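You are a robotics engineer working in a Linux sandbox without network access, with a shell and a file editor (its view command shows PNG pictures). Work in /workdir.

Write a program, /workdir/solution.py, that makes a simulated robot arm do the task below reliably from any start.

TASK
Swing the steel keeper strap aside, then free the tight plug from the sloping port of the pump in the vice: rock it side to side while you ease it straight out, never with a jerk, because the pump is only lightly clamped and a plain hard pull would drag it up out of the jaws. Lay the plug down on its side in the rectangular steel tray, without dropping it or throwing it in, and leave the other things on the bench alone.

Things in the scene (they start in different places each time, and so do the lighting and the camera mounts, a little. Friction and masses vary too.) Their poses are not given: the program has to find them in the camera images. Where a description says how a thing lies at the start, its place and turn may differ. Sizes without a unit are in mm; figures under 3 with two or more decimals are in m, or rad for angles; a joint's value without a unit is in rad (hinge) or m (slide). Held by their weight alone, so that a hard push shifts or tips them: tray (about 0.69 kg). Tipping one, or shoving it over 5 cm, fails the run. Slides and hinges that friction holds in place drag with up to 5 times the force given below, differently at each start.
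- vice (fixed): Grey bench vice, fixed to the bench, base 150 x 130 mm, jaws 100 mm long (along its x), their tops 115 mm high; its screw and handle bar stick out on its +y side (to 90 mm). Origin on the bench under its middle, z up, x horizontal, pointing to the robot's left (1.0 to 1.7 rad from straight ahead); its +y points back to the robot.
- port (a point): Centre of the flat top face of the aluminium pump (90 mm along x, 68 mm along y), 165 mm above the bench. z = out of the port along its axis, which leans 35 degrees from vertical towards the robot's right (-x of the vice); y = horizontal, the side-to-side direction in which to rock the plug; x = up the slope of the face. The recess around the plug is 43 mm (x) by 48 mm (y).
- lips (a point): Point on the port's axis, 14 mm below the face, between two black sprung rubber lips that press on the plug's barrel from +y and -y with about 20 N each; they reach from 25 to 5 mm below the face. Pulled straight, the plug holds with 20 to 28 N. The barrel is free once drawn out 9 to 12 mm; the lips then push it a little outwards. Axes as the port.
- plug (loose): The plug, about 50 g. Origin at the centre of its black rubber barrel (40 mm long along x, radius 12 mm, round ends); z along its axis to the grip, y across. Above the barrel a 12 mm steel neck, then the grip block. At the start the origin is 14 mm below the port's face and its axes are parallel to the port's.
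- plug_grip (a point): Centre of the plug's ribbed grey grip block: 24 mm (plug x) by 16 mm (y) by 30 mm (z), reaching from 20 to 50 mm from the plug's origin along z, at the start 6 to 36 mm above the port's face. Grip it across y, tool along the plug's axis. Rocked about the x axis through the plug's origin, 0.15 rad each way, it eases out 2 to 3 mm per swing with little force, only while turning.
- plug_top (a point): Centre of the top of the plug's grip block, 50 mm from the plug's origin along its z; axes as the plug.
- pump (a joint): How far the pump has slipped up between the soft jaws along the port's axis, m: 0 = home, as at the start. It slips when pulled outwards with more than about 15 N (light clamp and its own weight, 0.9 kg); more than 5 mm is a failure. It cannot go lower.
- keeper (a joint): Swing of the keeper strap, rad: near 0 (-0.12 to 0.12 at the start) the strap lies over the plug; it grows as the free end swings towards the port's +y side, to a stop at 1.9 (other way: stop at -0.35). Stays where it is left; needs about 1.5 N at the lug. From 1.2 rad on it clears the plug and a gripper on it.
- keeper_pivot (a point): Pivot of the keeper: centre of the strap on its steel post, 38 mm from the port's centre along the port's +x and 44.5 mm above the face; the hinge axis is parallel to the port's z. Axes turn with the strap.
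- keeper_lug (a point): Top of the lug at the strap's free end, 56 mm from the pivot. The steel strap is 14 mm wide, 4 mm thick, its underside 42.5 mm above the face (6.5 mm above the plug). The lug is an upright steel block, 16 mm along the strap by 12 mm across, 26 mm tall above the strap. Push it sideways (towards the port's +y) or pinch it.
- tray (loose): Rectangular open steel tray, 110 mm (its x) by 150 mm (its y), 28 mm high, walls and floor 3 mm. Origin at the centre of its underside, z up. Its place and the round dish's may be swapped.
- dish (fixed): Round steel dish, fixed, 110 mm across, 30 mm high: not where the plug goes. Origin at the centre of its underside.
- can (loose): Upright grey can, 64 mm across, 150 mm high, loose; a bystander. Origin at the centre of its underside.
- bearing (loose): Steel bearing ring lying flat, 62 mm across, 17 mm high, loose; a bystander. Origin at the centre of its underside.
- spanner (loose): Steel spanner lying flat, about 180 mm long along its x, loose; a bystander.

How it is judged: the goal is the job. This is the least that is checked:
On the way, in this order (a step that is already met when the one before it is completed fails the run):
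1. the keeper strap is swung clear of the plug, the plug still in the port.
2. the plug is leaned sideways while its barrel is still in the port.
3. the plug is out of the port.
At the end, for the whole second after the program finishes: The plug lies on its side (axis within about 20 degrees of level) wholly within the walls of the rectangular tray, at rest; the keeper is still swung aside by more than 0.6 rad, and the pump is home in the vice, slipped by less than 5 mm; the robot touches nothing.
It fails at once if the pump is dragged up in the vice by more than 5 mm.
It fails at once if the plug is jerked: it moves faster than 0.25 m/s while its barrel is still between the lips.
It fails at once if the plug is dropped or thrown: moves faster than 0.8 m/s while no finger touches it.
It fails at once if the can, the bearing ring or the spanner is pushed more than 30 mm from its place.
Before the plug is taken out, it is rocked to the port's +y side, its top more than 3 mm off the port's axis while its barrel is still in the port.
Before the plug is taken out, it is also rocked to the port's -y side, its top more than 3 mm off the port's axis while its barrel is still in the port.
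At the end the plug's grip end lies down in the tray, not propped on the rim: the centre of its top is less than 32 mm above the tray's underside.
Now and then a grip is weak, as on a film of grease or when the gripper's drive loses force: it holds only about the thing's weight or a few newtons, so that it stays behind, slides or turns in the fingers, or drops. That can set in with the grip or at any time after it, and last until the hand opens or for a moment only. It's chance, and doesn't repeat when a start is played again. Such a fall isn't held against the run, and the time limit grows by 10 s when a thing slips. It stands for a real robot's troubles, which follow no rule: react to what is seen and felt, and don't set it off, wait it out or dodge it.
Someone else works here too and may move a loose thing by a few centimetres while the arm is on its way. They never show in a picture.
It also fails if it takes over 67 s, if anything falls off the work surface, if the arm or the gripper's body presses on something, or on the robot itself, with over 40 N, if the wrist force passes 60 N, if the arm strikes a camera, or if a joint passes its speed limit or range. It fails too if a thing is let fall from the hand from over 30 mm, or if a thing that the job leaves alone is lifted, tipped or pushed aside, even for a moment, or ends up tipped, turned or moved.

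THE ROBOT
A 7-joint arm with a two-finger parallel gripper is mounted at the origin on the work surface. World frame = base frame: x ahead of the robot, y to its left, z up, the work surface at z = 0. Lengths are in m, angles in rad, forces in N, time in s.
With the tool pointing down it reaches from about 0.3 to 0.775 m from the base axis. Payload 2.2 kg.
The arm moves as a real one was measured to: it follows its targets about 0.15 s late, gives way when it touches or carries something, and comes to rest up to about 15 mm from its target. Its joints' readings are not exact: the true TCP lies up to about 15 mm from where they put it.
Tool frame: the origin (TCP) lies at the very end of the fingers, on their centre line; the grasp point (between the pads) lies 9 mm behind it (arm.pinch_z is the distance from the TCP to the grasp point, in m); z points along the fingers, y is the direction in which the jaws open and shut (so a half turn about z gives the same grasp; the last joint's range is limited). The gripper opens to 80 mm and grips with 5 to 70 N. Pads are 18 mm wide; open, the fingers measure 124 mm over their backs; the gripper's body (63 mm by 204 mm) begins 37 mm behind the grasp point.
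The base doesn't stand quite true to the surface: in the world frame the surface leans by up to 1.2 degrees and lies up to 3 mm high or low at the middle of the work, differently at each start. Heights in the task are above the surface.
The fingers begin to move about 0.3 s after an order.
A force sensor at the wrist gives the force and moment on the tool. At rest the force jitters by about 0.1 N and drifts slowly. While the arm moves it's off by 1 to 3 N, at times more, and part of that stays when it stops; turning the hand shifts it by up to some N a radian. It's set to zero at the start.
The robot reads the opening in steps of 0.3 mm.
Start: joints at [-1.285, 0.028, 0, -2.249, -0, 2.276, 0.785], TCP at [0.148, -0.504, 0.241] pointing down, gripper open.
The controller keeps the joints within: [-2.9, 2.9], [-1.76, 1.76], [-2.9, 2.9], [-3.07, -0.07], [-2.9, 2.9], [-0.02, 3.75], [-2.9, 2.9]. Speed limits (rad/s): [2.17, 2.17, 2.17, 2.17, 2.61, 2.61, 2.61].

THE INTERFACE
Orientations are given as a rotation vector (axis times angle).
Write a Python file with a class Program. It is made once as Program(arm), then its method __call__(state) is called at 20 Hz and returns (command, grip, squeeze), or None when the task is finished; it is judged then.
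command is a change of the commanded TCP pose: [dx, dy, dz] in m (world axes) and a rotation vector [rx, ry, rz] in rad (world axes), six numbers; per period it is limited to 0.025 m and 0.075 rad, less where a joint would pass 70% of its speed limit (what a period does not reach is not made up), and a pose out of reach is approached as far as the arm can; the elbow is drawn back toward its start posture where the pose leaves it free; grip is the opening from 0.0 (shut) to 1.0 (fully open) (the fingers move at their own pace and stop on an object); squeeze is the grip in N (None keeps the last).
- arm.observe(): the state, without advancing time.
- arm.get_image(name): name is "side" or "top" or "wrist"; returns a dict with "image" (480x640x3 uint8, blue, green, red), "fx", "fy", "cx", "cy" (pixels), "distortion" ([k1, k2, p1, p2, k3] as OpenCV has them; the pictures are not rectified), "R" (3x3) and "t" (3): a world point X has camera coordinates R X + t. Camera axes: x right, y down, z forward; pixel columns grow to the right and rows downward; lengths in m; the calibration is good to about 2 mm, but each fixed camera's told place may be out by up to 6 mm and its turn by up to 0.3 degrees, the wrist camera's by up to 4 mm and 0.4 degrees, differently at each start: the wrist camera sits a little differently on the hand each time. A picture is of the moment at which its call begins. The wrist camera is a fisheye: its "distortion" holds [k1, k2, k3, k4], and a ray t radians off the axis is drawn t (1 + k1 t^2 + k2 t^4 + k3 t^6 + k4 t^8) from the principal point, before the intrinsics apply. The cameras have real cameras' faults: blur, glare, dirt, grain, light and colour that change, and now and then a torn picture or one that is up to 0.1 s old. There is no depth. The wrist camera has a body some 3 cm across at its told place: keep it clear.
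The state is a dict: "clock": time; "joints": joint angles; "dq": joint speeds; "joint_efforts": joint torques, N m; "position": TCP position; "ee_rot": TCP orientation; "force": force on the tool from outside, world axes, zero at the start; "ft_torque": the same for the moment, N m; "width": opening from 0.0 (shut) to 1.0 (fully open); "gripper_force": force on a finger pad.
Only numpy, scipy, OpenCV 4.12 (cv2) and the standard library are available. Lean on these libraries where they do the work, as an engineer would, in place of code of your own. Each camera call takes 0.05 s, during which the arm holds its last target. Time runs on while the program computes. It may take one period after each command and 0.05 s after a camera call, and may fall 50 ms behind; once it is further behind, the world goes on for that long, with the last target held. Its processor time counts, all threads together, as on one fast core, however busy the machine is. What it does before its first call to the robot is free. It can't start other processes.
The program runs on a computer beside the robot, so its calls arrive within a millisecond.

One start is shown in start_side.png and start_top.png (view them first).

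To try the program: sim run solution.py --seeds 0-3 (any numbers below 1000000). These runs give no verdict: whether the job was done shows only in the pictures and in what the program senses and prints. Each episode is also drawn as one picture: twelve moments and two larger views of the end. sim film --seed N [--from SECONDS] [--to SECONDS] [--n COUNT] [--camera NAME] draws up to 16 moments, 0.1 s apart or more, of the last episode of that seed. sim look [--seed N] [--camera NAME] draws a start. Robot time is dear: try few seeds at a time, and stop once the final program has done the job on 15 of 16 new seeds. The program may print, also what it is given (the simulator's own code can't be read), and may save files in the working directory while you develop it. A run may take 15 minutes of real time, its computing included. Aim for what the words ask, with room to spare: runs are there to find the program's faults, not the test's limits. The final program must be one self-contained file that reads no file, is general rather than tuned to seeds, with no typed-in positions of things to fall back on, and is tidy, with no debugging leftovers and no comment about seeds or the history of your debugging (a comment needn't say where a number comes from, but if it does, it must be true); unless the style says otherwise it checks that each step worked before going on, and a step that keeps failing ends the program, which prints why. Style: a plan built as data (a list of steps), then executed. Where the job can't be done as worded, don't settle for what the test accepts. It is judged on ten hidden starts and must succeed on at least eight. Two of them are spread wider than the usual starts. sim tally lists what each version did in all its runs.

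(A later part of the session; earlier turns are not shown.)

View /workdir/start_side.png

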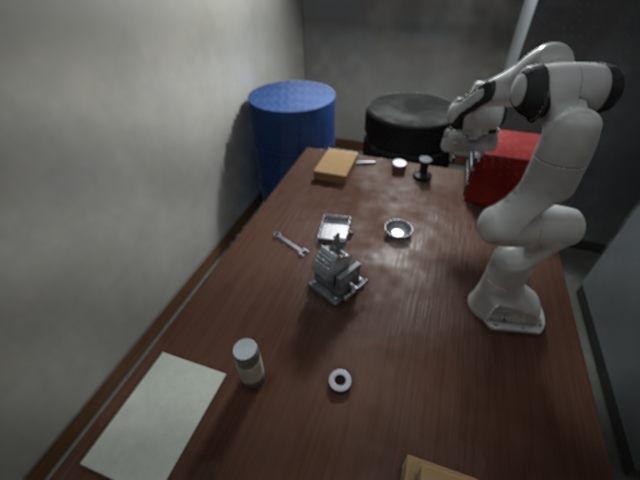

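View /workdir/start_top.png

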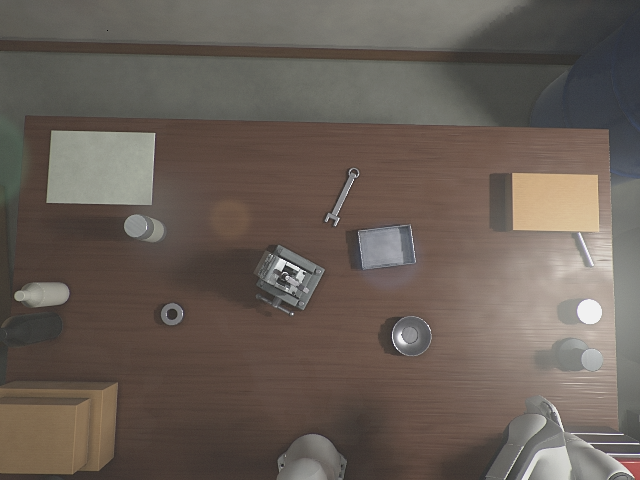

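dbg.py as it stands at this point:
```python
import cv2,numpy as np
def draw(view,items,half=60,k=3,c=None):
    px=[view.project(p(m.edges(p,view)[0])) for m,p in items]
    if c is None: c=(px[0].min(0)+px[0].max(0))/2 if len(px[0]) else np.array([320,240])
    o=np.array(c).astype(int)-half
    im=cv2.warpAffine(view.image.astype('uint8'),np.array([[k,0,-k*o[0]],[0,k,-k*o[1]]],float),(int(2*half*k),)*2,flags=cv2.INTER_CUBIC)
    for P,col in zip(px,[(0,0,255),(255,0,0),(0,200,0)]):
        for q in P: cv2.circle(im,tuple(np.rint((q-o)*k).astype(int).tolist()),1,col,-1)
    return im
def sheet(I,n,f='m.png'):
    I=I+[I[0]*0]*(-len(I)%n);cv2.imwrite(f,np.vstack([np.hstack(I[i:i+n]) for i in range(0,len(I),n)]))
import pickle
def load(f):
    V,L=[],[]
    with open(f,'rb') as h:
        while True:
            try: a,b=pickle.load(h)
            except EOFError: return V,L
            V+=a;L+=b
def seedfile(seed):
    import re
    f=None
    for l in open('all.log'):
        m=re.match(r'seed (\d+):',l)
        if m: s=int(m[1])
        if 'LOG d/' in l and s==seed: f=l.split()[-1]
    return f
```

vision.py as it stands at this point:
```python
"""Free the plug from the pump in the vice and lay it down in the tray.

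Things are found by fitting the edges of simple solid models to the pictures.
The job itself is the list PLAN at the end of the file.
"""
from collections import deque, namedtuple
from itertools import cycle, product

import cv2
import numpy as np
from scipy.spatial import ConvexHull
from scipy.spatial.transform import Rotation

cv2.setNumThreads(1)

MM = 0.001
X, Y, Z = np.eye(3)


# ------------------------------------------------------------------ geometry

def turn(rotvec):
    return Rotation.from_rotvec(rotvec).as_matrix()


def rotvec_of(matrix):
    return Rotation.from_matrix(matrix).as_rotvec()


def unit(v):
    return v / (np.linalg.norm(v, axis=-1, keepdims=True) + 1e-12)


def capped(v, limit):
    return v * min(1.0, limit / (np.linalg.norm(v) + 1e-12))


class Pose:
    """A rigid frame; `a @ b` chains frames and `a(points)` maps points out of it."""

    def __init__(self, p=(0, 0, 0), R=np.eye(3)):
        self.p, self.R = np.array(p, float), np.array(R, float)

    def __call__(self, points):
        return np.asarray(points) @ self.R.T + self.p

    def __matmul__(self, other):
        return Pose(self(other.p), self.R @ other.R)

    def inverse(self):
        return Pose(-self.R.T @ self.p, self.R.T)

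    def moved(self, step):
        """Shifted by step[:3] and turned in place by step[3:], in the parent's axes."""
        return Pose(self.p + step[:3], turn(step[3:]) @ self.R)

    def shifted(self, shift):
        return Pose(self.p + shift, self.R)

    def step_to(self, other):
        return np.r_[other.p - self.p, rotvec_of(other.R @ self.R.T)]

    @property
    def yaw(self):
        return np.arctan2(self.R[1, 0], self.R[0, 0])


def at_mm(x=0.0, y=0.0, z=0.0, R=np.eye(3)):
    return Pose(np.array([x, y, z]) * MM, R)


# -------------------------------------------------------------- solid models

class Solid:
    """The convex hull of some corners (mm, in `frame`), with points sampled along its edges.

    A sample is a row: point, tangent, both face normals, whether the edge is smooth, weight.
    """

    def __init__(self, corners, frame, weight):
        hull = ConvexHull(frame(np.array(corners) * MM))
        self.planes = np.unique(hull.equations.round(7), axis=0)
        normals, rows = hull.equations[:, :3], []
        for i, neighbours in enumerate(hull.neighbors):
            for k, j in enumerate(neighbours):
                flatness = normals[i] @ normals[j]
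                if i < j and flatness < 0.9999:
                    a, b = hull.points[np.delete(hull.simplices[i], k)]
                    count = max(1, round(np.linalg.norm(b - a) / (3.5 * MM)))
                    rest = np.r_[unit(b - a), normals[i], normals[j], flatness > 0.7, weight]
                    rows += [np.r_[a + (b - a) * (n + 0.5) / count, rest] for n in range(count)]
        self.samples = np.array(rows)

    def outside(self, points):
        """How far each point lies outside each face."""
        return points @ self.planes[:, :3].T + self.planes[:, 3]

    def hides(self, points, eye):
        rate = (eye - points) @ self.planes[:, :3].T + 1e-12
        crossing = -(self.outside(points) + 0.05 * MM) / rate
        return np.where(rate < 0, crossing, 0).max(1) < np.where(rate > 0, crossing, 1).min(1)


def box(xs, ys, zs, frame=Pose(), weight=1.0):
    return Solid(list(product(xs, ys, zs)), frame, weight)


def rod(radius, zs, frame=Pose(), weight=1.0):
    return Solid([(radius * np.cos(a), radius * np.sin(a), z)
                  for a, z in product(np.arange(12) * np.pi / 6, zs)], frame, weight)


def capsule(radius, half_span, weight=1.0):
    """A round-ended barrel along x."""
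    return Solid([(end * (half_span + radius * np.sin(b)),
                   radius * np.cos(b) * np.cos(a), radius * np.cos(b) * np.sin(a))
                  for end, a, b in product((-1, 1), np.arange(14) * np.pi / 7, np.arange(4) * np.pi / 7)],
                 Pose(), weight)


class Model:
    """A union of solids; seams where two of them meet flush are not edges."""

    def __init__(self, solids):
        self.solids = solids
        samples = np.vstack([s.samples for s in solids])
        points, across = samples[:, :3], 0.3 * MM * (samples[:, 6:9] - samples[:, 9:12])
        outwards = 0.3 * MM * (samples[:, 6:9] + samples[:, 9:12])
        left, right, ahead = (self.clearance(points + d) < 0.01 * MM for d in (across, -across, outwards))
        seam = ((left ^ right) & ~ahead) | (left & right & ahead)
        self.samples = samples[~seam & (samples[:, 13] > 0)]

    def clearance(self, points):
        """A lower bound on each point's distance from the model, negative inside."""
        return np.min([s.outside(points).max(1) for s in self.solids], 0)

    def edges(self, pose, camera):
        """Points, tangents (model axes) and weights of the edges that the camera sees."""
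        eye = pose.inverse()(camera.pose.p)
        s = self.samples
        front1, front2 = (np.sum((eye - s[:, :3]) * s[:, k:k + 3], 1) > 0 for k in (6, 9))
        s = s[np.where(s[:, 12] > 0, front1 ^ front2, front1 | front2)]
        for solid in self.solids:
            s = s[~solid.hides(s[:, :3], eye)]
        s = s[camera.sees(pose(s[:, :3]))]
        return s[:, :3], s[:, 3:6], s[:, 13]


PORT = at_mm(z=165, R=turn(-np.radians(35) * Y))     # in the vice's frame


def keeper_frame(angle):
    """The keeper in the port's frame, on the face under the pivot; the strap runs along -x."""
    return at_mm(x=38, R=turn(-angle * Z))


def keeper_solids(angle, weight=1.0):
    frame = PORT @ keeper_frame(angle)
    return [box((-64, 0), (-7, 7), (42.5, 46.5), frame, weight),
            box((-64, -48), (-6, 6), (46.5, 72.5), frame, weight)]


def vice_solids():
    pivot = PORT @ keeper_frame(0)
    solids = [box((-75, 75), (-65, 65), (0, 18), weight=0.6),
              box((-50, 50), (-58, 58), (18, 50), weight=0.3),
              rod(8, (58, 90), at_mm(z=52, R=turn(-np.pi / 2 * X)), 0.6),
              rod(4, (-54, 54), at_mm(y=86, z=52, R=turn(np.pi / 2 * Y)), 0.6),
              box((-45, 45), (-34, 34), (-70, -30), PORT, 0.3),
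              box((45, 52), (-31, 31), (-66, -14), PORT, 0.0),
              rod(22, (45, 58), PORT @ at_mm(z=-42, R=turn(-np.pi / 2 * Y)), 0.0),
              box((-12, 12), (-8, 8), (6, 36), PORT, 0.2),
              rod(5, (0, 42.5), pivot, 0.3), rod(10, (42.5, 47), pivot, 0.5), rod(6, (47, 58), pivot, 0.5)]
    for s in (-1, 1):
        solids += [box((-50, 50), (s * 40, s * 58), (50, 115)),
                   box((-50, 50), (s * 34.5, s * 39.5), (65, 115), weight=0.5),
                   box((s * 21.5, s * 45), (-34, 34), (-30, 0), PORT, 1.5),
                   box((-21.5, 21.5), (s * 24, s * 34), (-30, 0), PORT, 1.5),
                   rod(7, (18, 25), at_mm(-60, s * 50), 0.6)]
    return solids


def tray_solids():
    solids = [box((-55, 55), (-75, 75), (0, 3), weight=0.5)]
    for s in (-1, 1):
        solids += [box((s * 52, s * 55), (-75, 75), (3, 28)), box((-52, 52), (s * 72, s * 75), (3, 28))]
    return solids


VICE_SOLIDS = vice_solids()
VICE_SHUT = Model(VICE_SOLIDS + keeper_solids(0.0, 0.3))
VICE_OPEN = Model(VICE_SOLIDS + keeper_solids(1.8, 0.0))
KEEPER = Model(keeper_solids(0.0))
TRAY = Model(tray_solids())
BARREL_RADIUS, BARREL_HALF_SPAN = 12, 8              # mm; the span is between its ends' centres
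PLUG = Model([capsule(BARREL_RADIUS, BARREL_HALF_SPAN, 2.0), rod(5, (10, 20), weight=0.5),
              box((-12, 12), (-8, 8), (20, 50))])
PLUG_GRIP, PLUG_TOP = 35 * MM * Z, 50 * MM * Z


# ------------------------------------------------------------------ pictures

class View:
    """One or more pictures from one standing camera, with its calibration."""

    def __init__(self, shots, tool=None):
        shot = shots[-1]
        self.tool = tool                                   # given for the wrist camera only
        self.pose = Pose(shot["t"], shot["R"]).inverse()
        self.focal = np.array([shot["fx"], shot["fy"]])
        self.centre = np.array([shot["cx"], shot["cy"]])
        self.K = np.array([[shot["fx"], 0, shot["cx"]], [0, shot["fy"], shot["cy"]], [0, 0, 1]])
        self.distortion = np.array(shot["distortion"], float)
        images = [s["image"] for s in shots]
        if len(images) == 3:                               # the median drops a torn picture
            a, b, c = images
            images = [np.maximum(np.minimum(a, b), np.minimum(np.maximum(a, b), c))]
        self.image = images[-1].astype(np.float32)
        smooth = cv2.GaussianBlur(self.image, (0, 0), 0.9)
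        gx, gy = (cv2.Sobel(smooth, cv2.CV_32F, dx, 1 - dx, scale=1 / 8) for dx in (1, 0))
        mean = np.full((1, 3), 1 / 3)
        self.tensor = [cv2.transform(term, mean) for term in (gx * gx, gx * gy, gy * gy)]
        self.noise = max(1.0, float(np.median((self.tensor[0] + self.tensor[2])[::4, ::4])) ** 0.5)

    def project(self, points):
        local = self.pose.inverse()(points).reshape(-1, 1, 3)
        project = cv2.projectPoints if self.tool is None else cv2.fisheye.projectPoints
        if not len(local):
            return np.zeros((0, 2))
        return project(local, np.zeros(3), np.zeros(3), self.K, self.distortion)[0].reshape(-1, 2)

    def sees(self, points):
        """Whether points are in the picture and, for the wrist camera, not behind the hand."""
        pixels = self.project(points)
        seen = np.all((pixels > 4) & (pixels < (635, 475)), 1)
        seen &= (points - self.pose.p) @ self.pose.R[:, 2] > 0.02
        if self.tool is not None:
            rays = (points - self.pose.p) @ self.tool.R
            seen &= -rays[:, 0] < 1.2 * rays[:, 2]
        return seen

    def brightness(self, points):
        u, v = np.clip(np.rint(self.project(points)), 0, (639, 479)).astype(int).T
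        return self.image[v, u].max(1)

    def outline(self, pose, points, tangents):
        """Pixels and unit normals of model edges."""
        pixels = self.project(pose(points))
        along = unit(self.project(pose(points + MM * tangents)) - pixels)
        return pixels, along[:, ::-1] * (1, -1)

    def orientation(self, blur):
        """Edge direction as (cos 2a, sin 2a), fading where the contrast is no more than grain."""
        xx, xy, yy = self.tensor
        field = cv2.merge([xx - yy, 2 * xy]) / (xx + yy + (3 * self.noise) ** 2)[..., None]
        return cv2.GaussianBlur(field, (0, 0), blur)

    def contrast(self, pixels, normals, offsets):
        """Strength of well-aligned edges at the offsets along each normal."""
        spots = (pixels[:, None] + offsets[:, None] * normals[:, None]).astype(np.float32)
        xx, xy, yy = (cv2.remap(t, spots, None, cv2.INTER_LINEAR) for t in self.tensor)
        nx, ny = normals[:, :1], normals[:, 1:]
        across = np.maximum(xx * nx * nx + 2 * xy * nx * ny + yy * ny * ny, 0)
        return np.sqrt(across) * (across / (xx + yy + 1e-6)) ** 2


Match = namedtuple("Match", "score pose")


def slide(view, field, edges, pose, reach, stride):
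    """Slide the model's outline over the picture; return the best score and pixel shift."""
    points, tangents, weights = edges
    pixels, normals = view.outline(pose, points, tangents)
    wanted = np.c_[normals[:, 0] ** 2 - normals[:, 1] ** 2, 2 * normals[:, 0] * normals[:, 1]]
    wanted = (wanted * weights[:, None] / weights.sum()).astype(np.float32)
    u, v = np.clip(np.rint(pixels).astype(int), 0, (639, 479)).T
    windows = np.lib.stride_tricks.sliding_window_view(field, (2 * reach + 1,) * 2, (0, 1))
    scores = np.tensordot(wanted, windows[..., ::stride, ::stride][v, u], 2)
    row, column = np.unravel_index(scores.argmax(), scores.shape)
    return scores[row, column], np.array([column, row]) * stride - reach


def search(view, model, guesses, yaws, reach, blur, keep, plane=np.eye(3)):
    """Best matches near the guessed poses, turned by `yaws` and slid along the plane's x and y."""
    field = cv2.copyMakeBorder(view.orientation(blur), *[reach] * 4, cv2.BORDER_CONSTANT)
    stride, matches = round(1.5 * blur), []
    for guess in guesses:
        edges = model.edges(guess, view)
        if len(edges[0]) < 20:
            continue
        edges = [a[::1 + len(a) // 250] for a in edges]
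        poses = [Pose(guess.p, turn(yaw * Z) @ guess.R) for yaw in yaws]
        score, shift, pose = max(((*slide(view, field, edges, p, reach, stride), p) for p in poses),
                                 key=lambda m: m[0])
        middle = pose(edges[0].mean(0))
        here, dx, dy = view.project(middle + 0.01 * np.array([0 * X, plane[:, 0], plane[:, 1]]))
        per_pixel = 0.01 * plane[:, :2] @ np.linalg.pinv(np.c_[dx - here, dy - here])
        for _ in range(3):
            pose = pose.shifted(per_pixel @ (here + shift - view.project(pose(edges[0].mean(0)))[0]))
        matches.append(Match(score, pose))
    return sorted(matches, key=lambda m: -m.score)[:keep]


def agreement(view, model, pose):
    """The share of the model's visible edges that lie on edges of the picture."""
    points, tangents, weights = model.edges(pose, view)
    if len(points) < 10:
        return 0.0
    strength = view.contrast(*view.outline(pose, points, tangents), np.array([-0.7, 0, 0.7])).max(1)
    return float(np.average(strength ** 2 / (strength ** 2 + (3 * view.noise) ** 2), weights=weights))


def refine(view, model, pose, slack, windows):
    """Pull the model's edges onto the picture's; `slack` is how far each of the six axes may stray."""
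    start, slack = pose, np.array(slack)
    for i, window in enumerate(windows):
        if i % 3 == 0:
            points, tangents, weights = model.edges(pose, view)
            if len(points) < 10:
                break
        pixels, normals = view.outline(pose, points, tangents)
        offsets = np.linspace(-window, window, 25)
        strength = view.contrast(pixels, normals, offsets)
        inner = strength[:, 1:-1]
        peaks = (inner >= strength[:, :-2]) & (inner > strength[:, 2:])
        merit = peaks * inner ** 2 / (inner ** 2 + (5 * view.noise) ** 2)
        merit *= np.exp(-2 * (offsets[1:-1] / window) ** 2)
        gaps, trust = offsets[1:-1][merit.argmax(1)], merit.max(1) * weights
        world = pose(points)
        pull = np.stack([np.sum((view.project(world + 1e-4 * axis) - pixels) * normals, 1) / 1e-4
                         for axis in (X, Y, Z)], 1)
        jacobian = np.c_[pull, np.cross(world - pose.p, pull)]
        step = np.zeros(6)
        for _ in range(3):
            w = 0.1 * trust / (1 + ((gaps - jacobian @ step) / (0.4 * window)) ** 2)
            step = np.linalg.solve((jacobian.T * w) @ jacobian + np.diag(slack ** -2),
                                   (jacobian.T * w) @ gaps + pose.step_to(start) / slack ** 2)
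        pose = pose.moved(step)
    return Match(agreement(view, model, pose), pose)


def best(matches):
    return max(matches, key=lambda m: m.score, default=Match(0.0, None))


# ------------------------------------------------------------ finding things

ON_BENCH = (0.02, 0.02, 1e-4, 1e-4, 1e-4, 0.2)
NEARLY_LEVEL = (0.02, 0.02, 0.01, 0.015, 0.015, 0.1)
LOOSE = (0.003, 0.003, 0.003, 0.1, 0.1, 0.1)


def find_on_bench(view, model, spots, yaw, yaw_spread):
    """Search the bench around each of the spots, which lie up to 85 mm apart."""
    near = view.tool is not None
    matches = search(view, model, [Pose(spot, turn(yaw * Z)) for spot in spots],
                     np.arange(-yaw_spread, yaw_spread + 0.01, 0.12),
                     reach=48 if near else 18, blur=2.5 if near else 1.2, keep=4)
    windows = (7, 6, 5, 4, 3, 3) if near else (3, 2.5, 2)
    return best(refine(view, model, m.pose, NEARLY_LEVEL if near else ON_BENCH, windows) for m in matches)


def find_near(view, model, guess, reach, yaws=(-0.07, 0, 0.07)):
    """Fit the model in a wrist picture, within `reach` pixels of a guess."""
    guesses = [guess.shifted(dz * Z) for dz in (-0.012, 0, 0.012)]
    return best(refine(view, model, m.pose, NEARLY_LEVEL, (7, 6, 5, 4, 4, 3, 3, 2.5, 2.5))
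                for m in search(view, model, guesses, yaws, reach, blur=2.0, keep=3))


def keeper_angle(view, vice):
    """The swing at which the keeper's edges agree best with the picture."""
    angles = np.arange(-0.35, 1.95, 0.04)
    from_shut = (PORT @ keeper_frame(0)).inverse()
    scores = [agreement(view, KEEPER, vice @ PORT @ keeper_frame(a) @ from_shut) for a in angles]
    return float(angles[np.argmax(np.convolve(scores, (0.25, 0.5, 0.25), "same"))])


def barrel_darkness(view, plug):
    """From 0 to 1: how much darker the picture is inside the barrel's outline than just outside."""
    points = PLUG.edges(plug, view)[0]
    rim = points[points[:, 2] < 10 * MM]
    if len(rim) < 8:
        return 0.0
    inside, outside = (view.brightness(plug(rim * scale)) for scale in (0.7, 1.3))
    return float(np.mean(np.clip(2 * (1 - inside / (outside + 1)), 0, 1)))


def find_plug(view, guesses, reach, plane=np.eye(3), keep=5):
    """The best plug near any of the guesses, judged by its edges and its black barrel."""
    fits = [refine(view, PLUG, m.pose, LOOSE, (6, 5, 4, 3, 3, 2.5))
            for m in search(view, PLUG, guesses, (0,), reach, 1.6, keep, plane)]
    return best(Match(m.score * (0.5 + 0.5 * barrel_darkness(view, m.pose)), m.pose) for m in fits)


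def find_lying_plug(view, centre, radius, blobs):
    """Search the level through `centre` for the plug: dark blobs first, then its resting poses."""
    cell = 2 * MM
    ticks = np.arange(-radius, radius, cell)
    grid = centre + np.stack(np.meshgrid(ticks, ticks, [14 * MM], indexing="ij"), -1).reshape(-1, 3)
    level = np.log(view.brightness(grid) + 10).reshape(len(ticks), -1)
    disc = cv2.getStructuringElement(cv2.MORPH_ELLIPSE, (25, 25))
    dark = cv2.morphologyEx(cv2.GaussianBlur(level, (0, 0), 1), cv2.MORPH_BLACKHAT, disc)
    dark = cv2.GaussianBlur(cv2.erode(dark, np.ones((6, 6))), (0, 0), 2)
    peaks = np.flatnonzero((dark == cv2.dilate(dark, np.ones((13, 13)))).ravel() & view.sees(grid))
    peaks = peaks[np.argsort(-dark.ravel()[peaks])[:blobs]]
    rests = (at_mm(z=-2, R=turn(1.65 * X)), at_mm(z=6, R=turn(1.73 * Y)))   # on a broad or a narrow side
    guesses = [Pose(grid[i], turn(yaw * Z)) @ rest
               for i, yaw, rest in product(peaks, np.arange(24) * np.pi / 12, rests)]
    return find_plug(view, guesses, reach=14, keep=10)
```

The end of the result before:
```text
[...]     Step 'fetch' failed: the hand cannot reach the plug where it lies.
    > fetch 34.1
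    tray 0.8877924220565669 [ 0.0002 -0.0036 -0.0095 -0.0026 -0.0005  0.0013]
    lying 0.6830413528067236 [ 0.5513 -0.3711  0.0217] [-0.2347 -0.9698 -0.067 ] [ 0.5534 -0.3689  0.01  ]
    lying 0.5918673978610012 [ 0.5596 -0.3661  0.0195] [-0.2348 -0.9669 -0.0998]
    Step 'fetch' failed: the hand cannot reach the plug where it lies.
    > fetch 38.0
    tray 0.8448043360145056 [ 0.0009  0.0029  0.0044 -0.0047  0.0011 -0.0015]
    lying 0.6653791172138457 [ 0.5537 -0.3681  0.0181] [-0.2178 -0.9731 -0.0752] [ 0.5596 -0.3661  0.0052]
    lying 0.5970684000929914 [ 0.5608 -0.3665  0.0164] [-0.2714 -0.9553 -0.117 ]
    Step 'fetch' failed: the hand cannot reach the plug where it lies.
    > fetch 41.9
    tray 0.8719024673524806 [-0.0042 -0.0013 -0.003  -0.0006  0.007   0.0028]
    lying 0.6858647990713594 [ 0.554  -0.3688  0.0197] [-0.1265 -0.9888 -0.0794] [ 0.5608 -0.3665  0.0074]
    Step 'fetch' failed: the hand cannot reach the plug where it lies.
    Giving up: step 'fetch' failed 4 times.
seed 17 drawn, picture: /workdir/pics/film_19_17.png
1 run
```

```bash
cd /workdir; grep -A45 '^seed 15:' all.log | grep -v '^    \(vice\|keeper\|>\)' | tail -20; python3 - <<'E'
from dbg import *
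I=[]
for seed,ix in((14,(4,5,7)),(15,(4,5,3)),(16,(5,6,7)),(17,(6,7,9))):
    V,L=load(seedfile(seed))
    for k in ix:
        t,s,_,_=V[k];i=s['image'].copy();cv2.putText(i,'%d %.1f'%(seed,t),(5,470),0,.8,(0,0,255),2);I.append(i)
sheet(I,3)
E
```

View /workdir/m.png

```text
        yield from step.action(job)
      File "/workdir/dev.py", line 801, in fetch_plug
        view = (yield from self.look_at_tray(reach=50)) or (yield from r.look("wrist"))
                ^^^^^^^^^^^^^^^^^^^^^^^^^^^^^^^^^^^^^^
      File "/workdir/dev.py", line 649, in look_at_tray
        print('tray', match.score, self.tray.step_to(match.pose)) #DBG
                                   ~~~~~~~~~~~~~~~~~^^^^^^^^^^^^
      File "/workdir/dev.py", line 61, in step_to
        return np.r_[other.p - self.p, rotvec_of(other.R @ self.R.T)]
                     ^^^^^^^
    AttributeError: 'NoneType' object has no attribute 'p'
    LOG d/r218244898.pkl
    top 0.9050835385774506 [ 0.5049  0.1385 -0.    ] 1.0633635641487542 0.9491244613063748 [ 0.4064 -0.1364  0.    ] 0.1573537940121128
    grip 0.015582608695652176 [ 0.4925 -3.2996 -4.7743] 39.85427677631378
    rocked 6.0 0.018608354308646286 peak 5.902653449578384 [-0.0028 -0.001 ] 0.015582608695652176
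    INJECT ('rock', -45, 1) 25.4333 [0.4984 0.1085 0.2098]
    Step 'carry' failed: the plug fell on the way.
    tray 0.9151400913559755 [-0.0076 -0.0081  0.0011  0.0001  0.0005 -0.0039]
    lying 0.6232404156851219 [ 0.3883 -0.0313  0.0141] [-0.8579 -0.5066 -0.0861] [ 0.4423 -0.0752  0.0022]
    Step 'fetch' failed: the hand cannot reach the plug where it lies.
```

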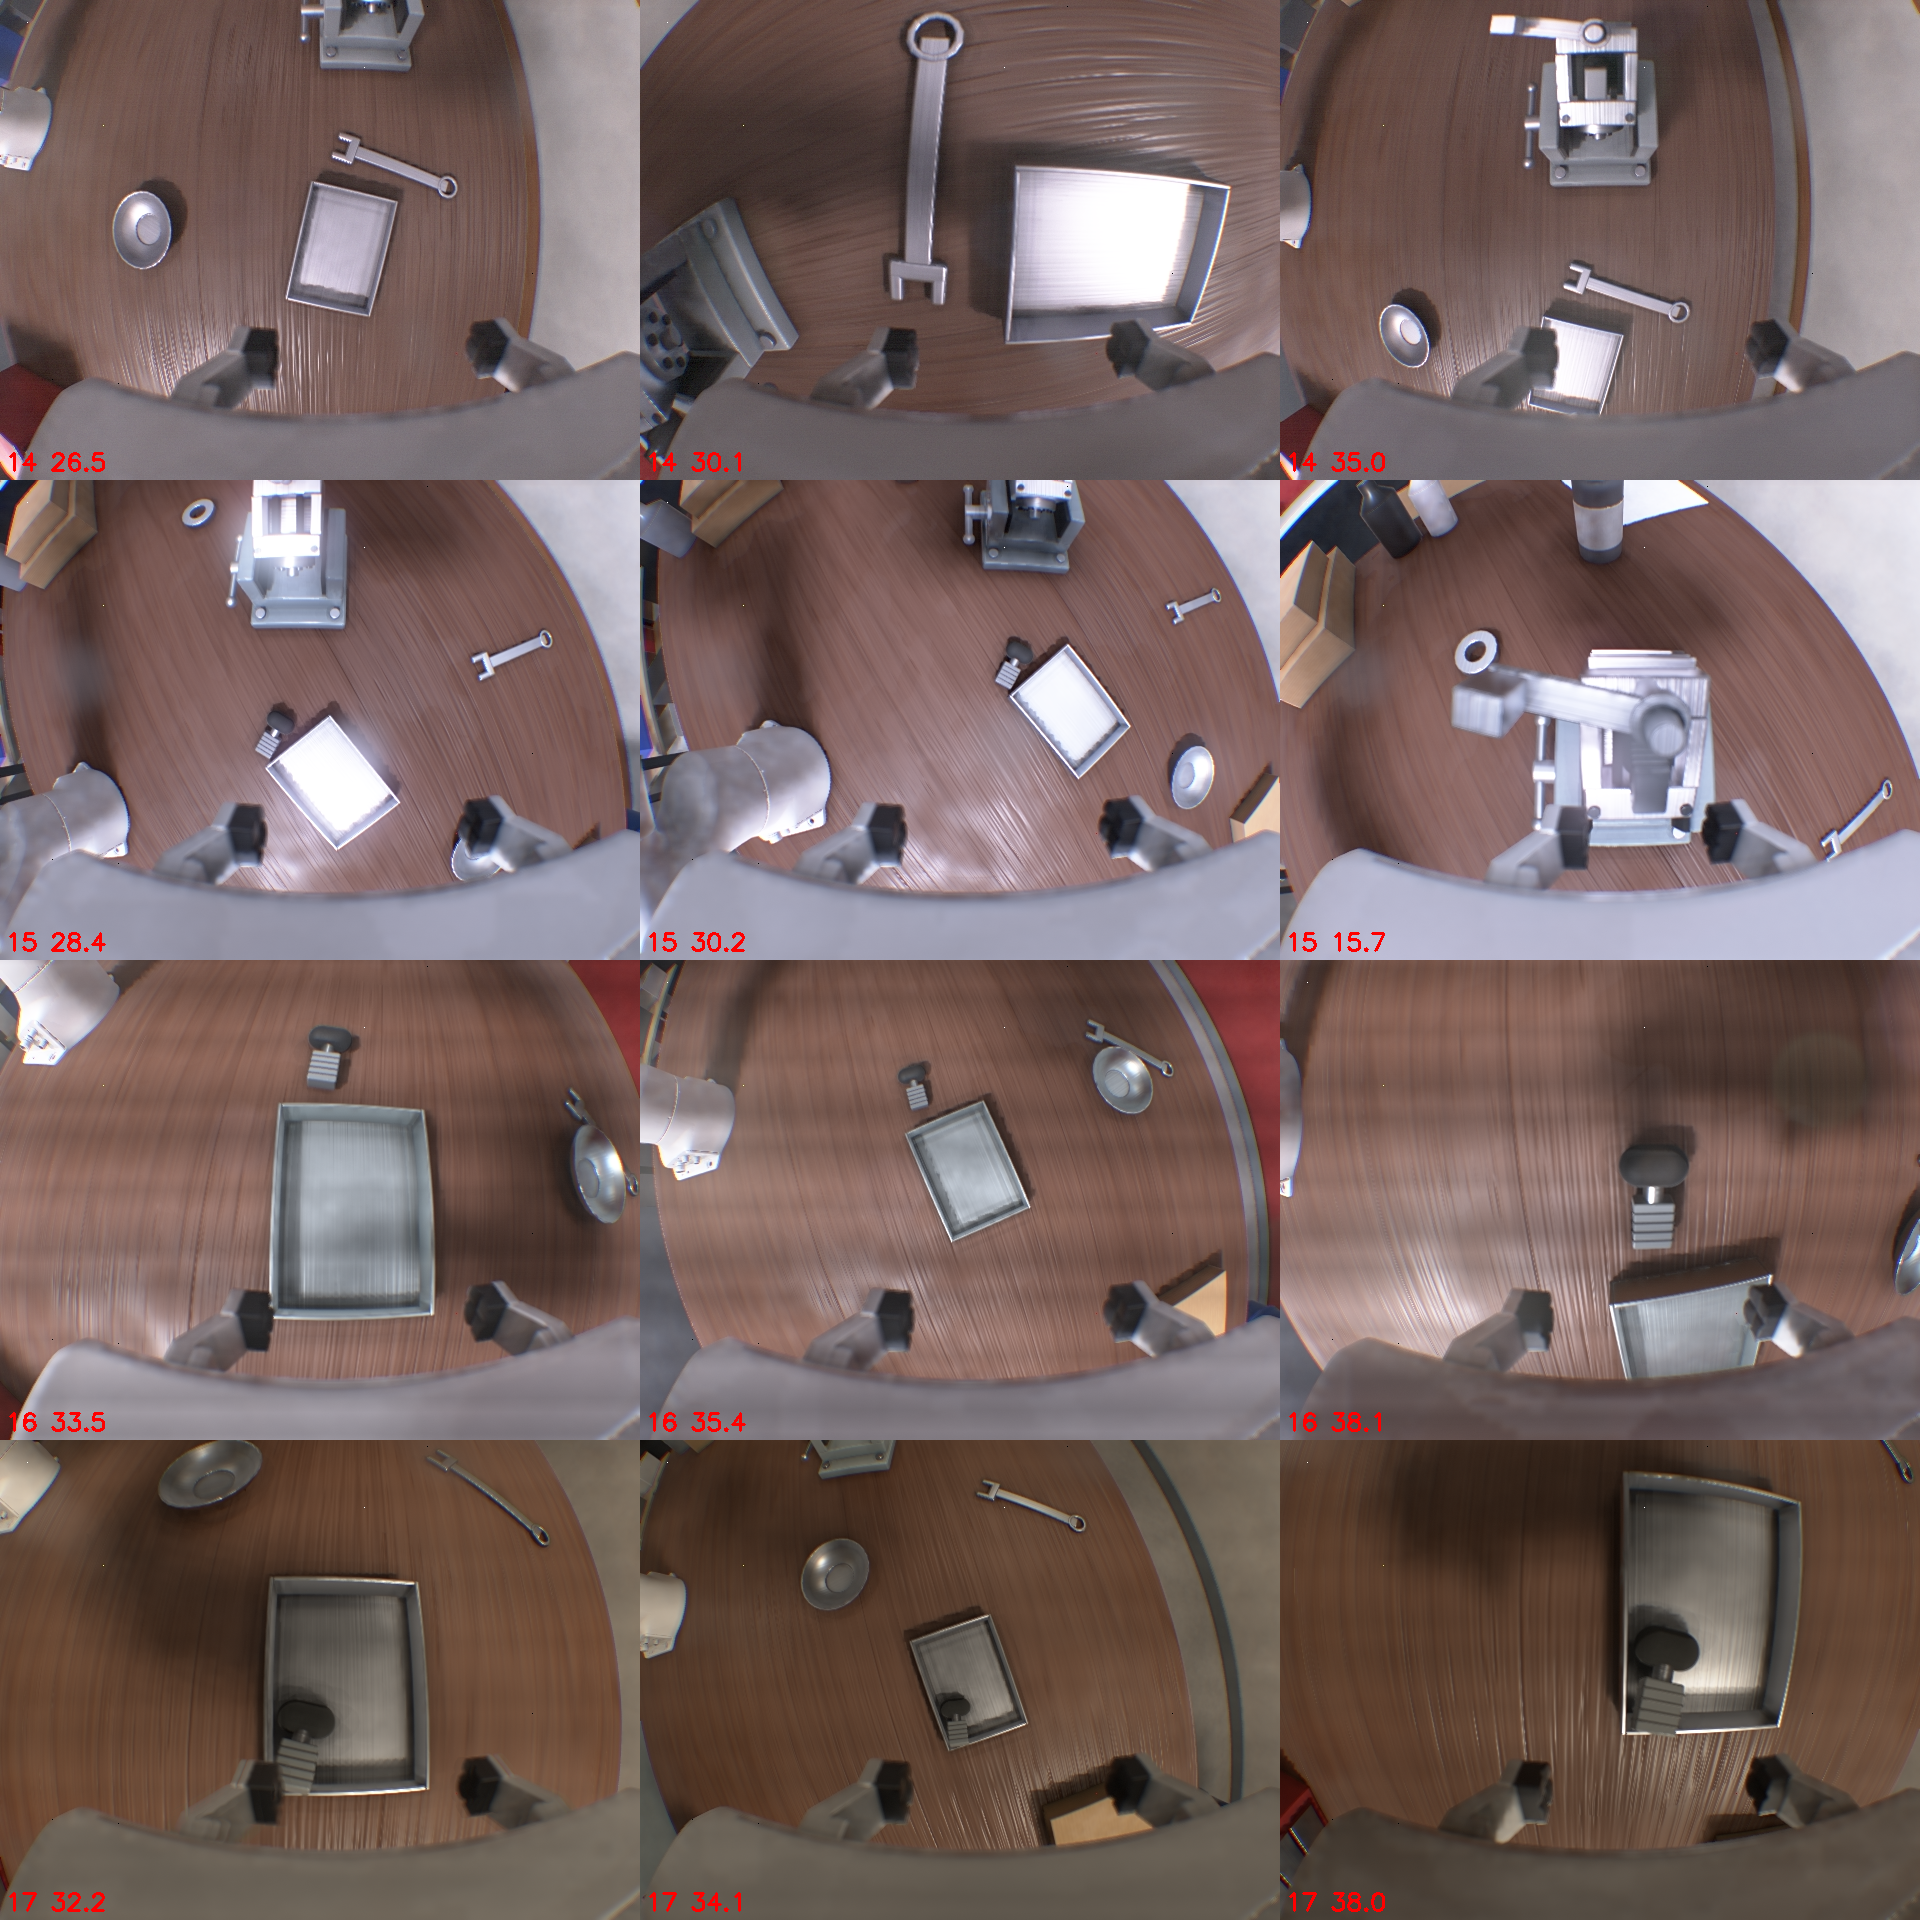

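```bash
cd /workdir; python3 - <<'E'
s=open('vision.py').read()
a=s.index('def barrel_darkness');b=s.index('def find_lying_plug')
s=s[:a]+'''def plug_likeness(view, plug):
    """From 0 to 1: whether the picture shows an evenly black barrel and a lighter grey block there."""
    points = PLUG.edges(plug, view)[0]
    rim, block_edges = points[points[:, 2] < 10 * MM], points[points[:, 2] > 19 * MM]
    if min(len(rim), len(block_edges)) < 8:
        return 0.0
    barrel, around, block = (view.colours(plug(p)) + 5 for p in
                             (0.65 * rim, 1.3 * rim, 0.6 * block_edges + 0.4 * PLUG_GRIP))
    white = view.image[440:470, 250:400].mean((0, 1)) + 5          # the gripper's body
    redness = np.mean([np.mean(c[:, 2] / c[:, 1] > 1.15 * white[2] / white[1]) for c in (barrel, block)])
    darker = np.mean(np.clip(3 * (1 - barrel.max(1) / around.max(1)), 0, 1))
    dim, middle, bright = np.percentile(barrel[:, 1], (15, 50, 85))
    even = np.interp(bright / dim, (1.8, 3.0), (1, 0.5))
    lighter = np.interp(np.median(block[:, 1]) / middle, (0.9, 1.25), (0.5, 1))
    return float((1 - redness) * (0.6 + 0.4 * darker) * even * lighter)


def find_plug(view, guesses, reach, plane=np.eye(3), keep=5):
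    """The best plug near any of the guesses, judged by its edges and its colours."""
    fits = [refine(view, PLUG, m.pose, LOOSE, (6, 5, 4, 3, 3, 2.5))
            for m in search(view, PLUG, guesses, (0,), reach, 1.6, keep, plane)]
    return best(Match(m.score * plug_likeness(view, m.pose), m.pose) for m in fits)


'''+s[b:]
s=s.replace('def brightness(self','def colours(self').replace('self.image[v, u].max(1)','self.image[v, u]').replace('view.brightness(grid)','view.colours(grid).max(1)')
a=s.index('    guesses = [Pose(grid[i]')
s=s[:a]+'''    turns = [Pose(R=turn(yaw * Z)) @ rest for yaw, rest in product(np.arange(20) * np.pi / 10, rests)]
    return best(find_plug(view, [pose.shifted(grid[i]) for pose in turns], reach=16, keep=4) for i in peaks)
'''
open('vision.py','w').write(s)
E
cat > t2.py <<'E'
from vision import *;from dbg import *;import time
I=[]
for seed in range(1,18):
    V,L=load(seedfile(seed))
    for t,s,tool,w in (V[-1:] if seed<14 else V[4:]):
        if seed>1 and w<.06: continue
        v=View([s],Pose(*tool));t0=time.process_time();tz=[l for l in L if l[0]['clock']>=t-.2][0][5][0][2]
        c=np.r_[tool[0][:2]+[0,.04],tz];hi=tool[0][2]>.2
        m=find_lying_plug(v,c,.26 if hi else .15,5 if hi else 3)
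        im=draw(v,[(PLUG,m.pose)],55,2.2);cv2.putText(im,'%d %.2f %.2f'%(seed,m.score,agreement(v,PLUG,m.pose)),(3,18),0,.6,(0,255,255),2);I.append(im)
print(time.process_time()-t0)
sheet(I,7)
E
OMP_NUM_THREADS=1 python3 t2.py
```

View /workdir/m.png

```text
0.33482557099999966
```

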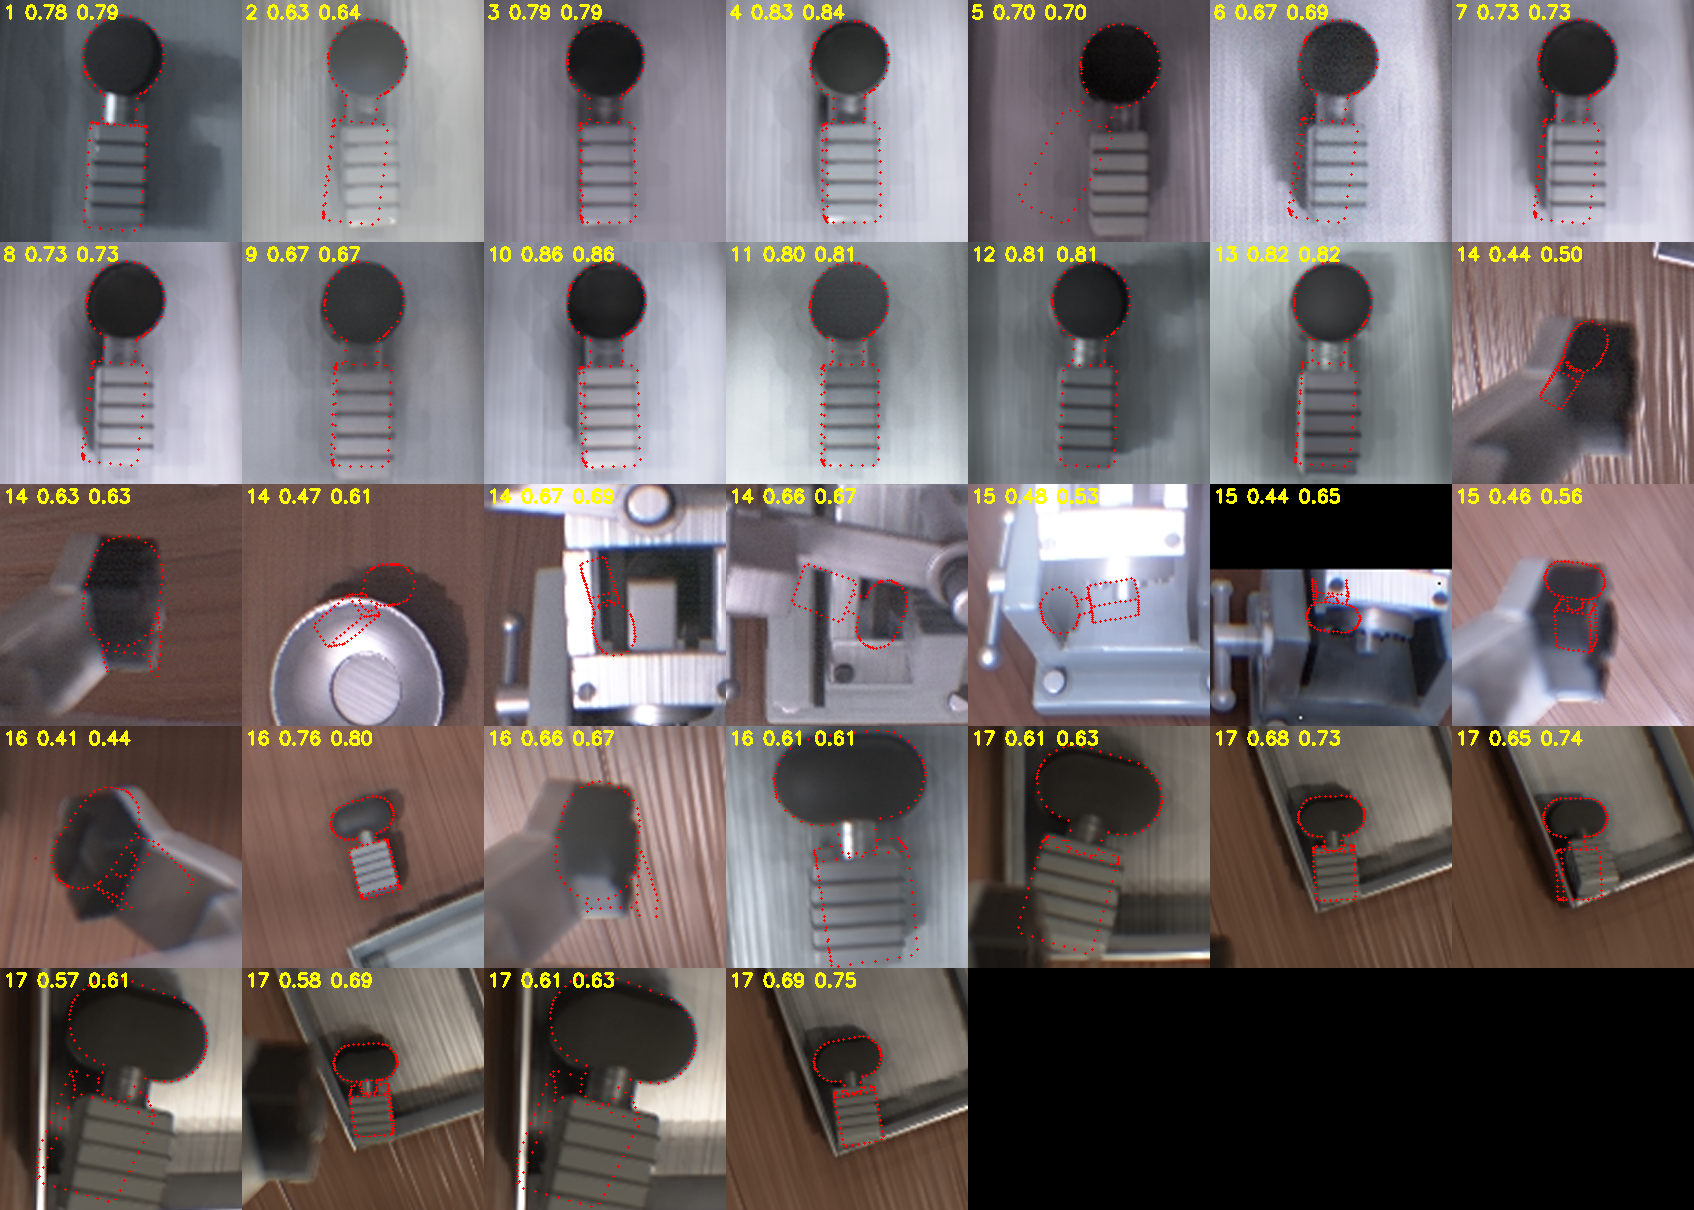

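```bash
cd /workdir; python3 - <<'E'
s=open('vision.py').read()
s=s.replace('''              box((-12, 12), (-8, 8), (20, 50))])
''','''              box((-12, 12), (-8, 8), (20, 50)),
              *(box((-12.3, 12.3), (-8.3, 8.3), (z - 0.5, z + 0.5), weight=0.35) for z in (26, 32, 38, 44))])
''')
s=s.replace('''def plug_likeness''','''def ribbedness(view, plug):
    """From 0 to 1: how plainly the grip block's nearest side shows ribs about 6 mm apart."""
    eye = plug.inverse()(view.pose.p)
    out, across = (12 * np.sign(eye[0]) * X, Y) if abs(eye[0]) > abs(eye[1]) else (8 * np.sign(eye[1]) * Y, X)
    zs = np.arange(23, 47, 0.5)
    profile = np.mean([view.colours(plug((out + a * across + zs[:, None] * Z) * MM))[:, 1]
                       for a in range(-6, 7, 2)], 0)
    profile -= np.polyval(np.polyfit(zs, profile, 2), zs)
    waves = np.exp(2j * np.pi * zs / np.array([[5.4], [6.0], [6.7]]))
    return min(1.0, 2 * np.abs(waves @ profile).max() / len(zs) / (profile.std() + 1))


def plug_likeness''')
s=s.replace('* even * lighter)','* even * lighter * (0.5 + 0.5 * ribbedness(view, plug)))').replace('a lighter grey block there','a ribbed grey block there')
s=s.replace('def find_lying_plug(view, centre, radius, blobs):','def find_lying_plug(view, vice, centre, radius, blobs):')
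a=s.index('    peaks = np.flatnonzero((dark');b=s.index('    rests = ')
s=s[:a]+'''    peaks = np.flatnonzero((dark == cv2.dilate(dark, np.ones((13, 13)))) & (dark > 0.03))
    peaks = peaks[view.sees(grid[peaks])]
    for frame, solids in ((vice, VICE_OPEN.solids), (view.tool, OPEN_FINGERS)):
        for solid in solids:
            peaks = peaks[~solid.hides(frame.inverse()(grid[peaks]), frame.inverse()(view.pose.p))]
    peaks = peaks[np.argsort(-dark.ravel()[peaks])[:blobs]]
'''+s[b:]
s=s.replace('''PLUG_GRIP, PLUG_TOP = 35 * MM * Z, 50 * MM * Z
''','''PLUG_GRIP, PLUG_TOP = 35 * MM * Z, 50 * MM * Z
OPEN_FINGERS = [box((-13, 13), (s * 37, s * 66), (-50, 3)) for s in (-1, 1)]
''').replace('np.arange(20) * np.pi / 10','np.arange(24) * np.pi / 12')
open('vision.py','w').write(s)
t=open('t2.py').read().replace("find_lying_plug(v,c","find_lying_plug(v,Pose(*L[-1][4]),c").replace('else .15','else .2')
t+='''
I=[]
for seed in range(1,18):
    V,L=load(seedfile(seed));t,s,tool,w=V[3];v=View([s],Pose(*tool));port=Pose(*L[-1][4])@PORT;p=port@at_mm(z=-14)
    g=[p @ at_mm(z=risen, R=turn(lean * X) @ turn(droop * Y)) for (risen, droop), lean in product(((0, 0), (6, 0), (12, 0), (20, 0), (20, -0.3), (20, -0.6)),(-0.2, 0, 0.2))]
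    m=find_plug(v,g,8,port.R);print(seed,round(m.score,2),(port.inverse()(m.pose(PLUG_GRIP))*1e3).round(1))
    im=draw(v,[(PLUG,m.pose)],55,2.2);cv2.putText(im,'%d %.2f %.2f'%(seed,m.score,agreement(v,PLUG,m.pose)),(3,18),0,.6,(0,255,255),2);I.append(im)
sheet(I,7,'m2.png');cv2.imwrite('m.png',np.vstack([cv2.imread('m.png'),cv2.imread('m2.png')]))
'''
open('t2.py','w').write(t)
E
OMP_NUM_THREADS=1 python3 t2.py
```

View /workdir/m.png

```text
0.4714734670000009
1 0.18 [-18.8   3.1  34.2]
2 0.15 [-18.    0.8  34.4]
3 0.24 [  4.3 -12.1  20.3]
4 0.21 [-15.8  -9.5  33.6]
5 0.29 [ 0.2 -0.2 21.4]
6 0.27 [-13.  -10.1  34.4]
7 0.0 [-15.1  11.9  34.3]
8 0.0 [-15.1  11.9  34.3]
9 0.22 [-24.7   1.9  34.7]
10 0.28 [-16.   -8.7  33. ]
11 0.24 [-21.   -2.3  34.8]
12 0.25 [-1.3 -0.7 20.3]
13 0.22 [-15.2   0.   34.6]
14 0.21 [-5.9  2.2 38.5]
15 0.18 [  3.8 -10.4  40. ]
16 0.19 [ 2.   0.6 26.7]
17 0.21 [-22.6   0.3  34.5]
```

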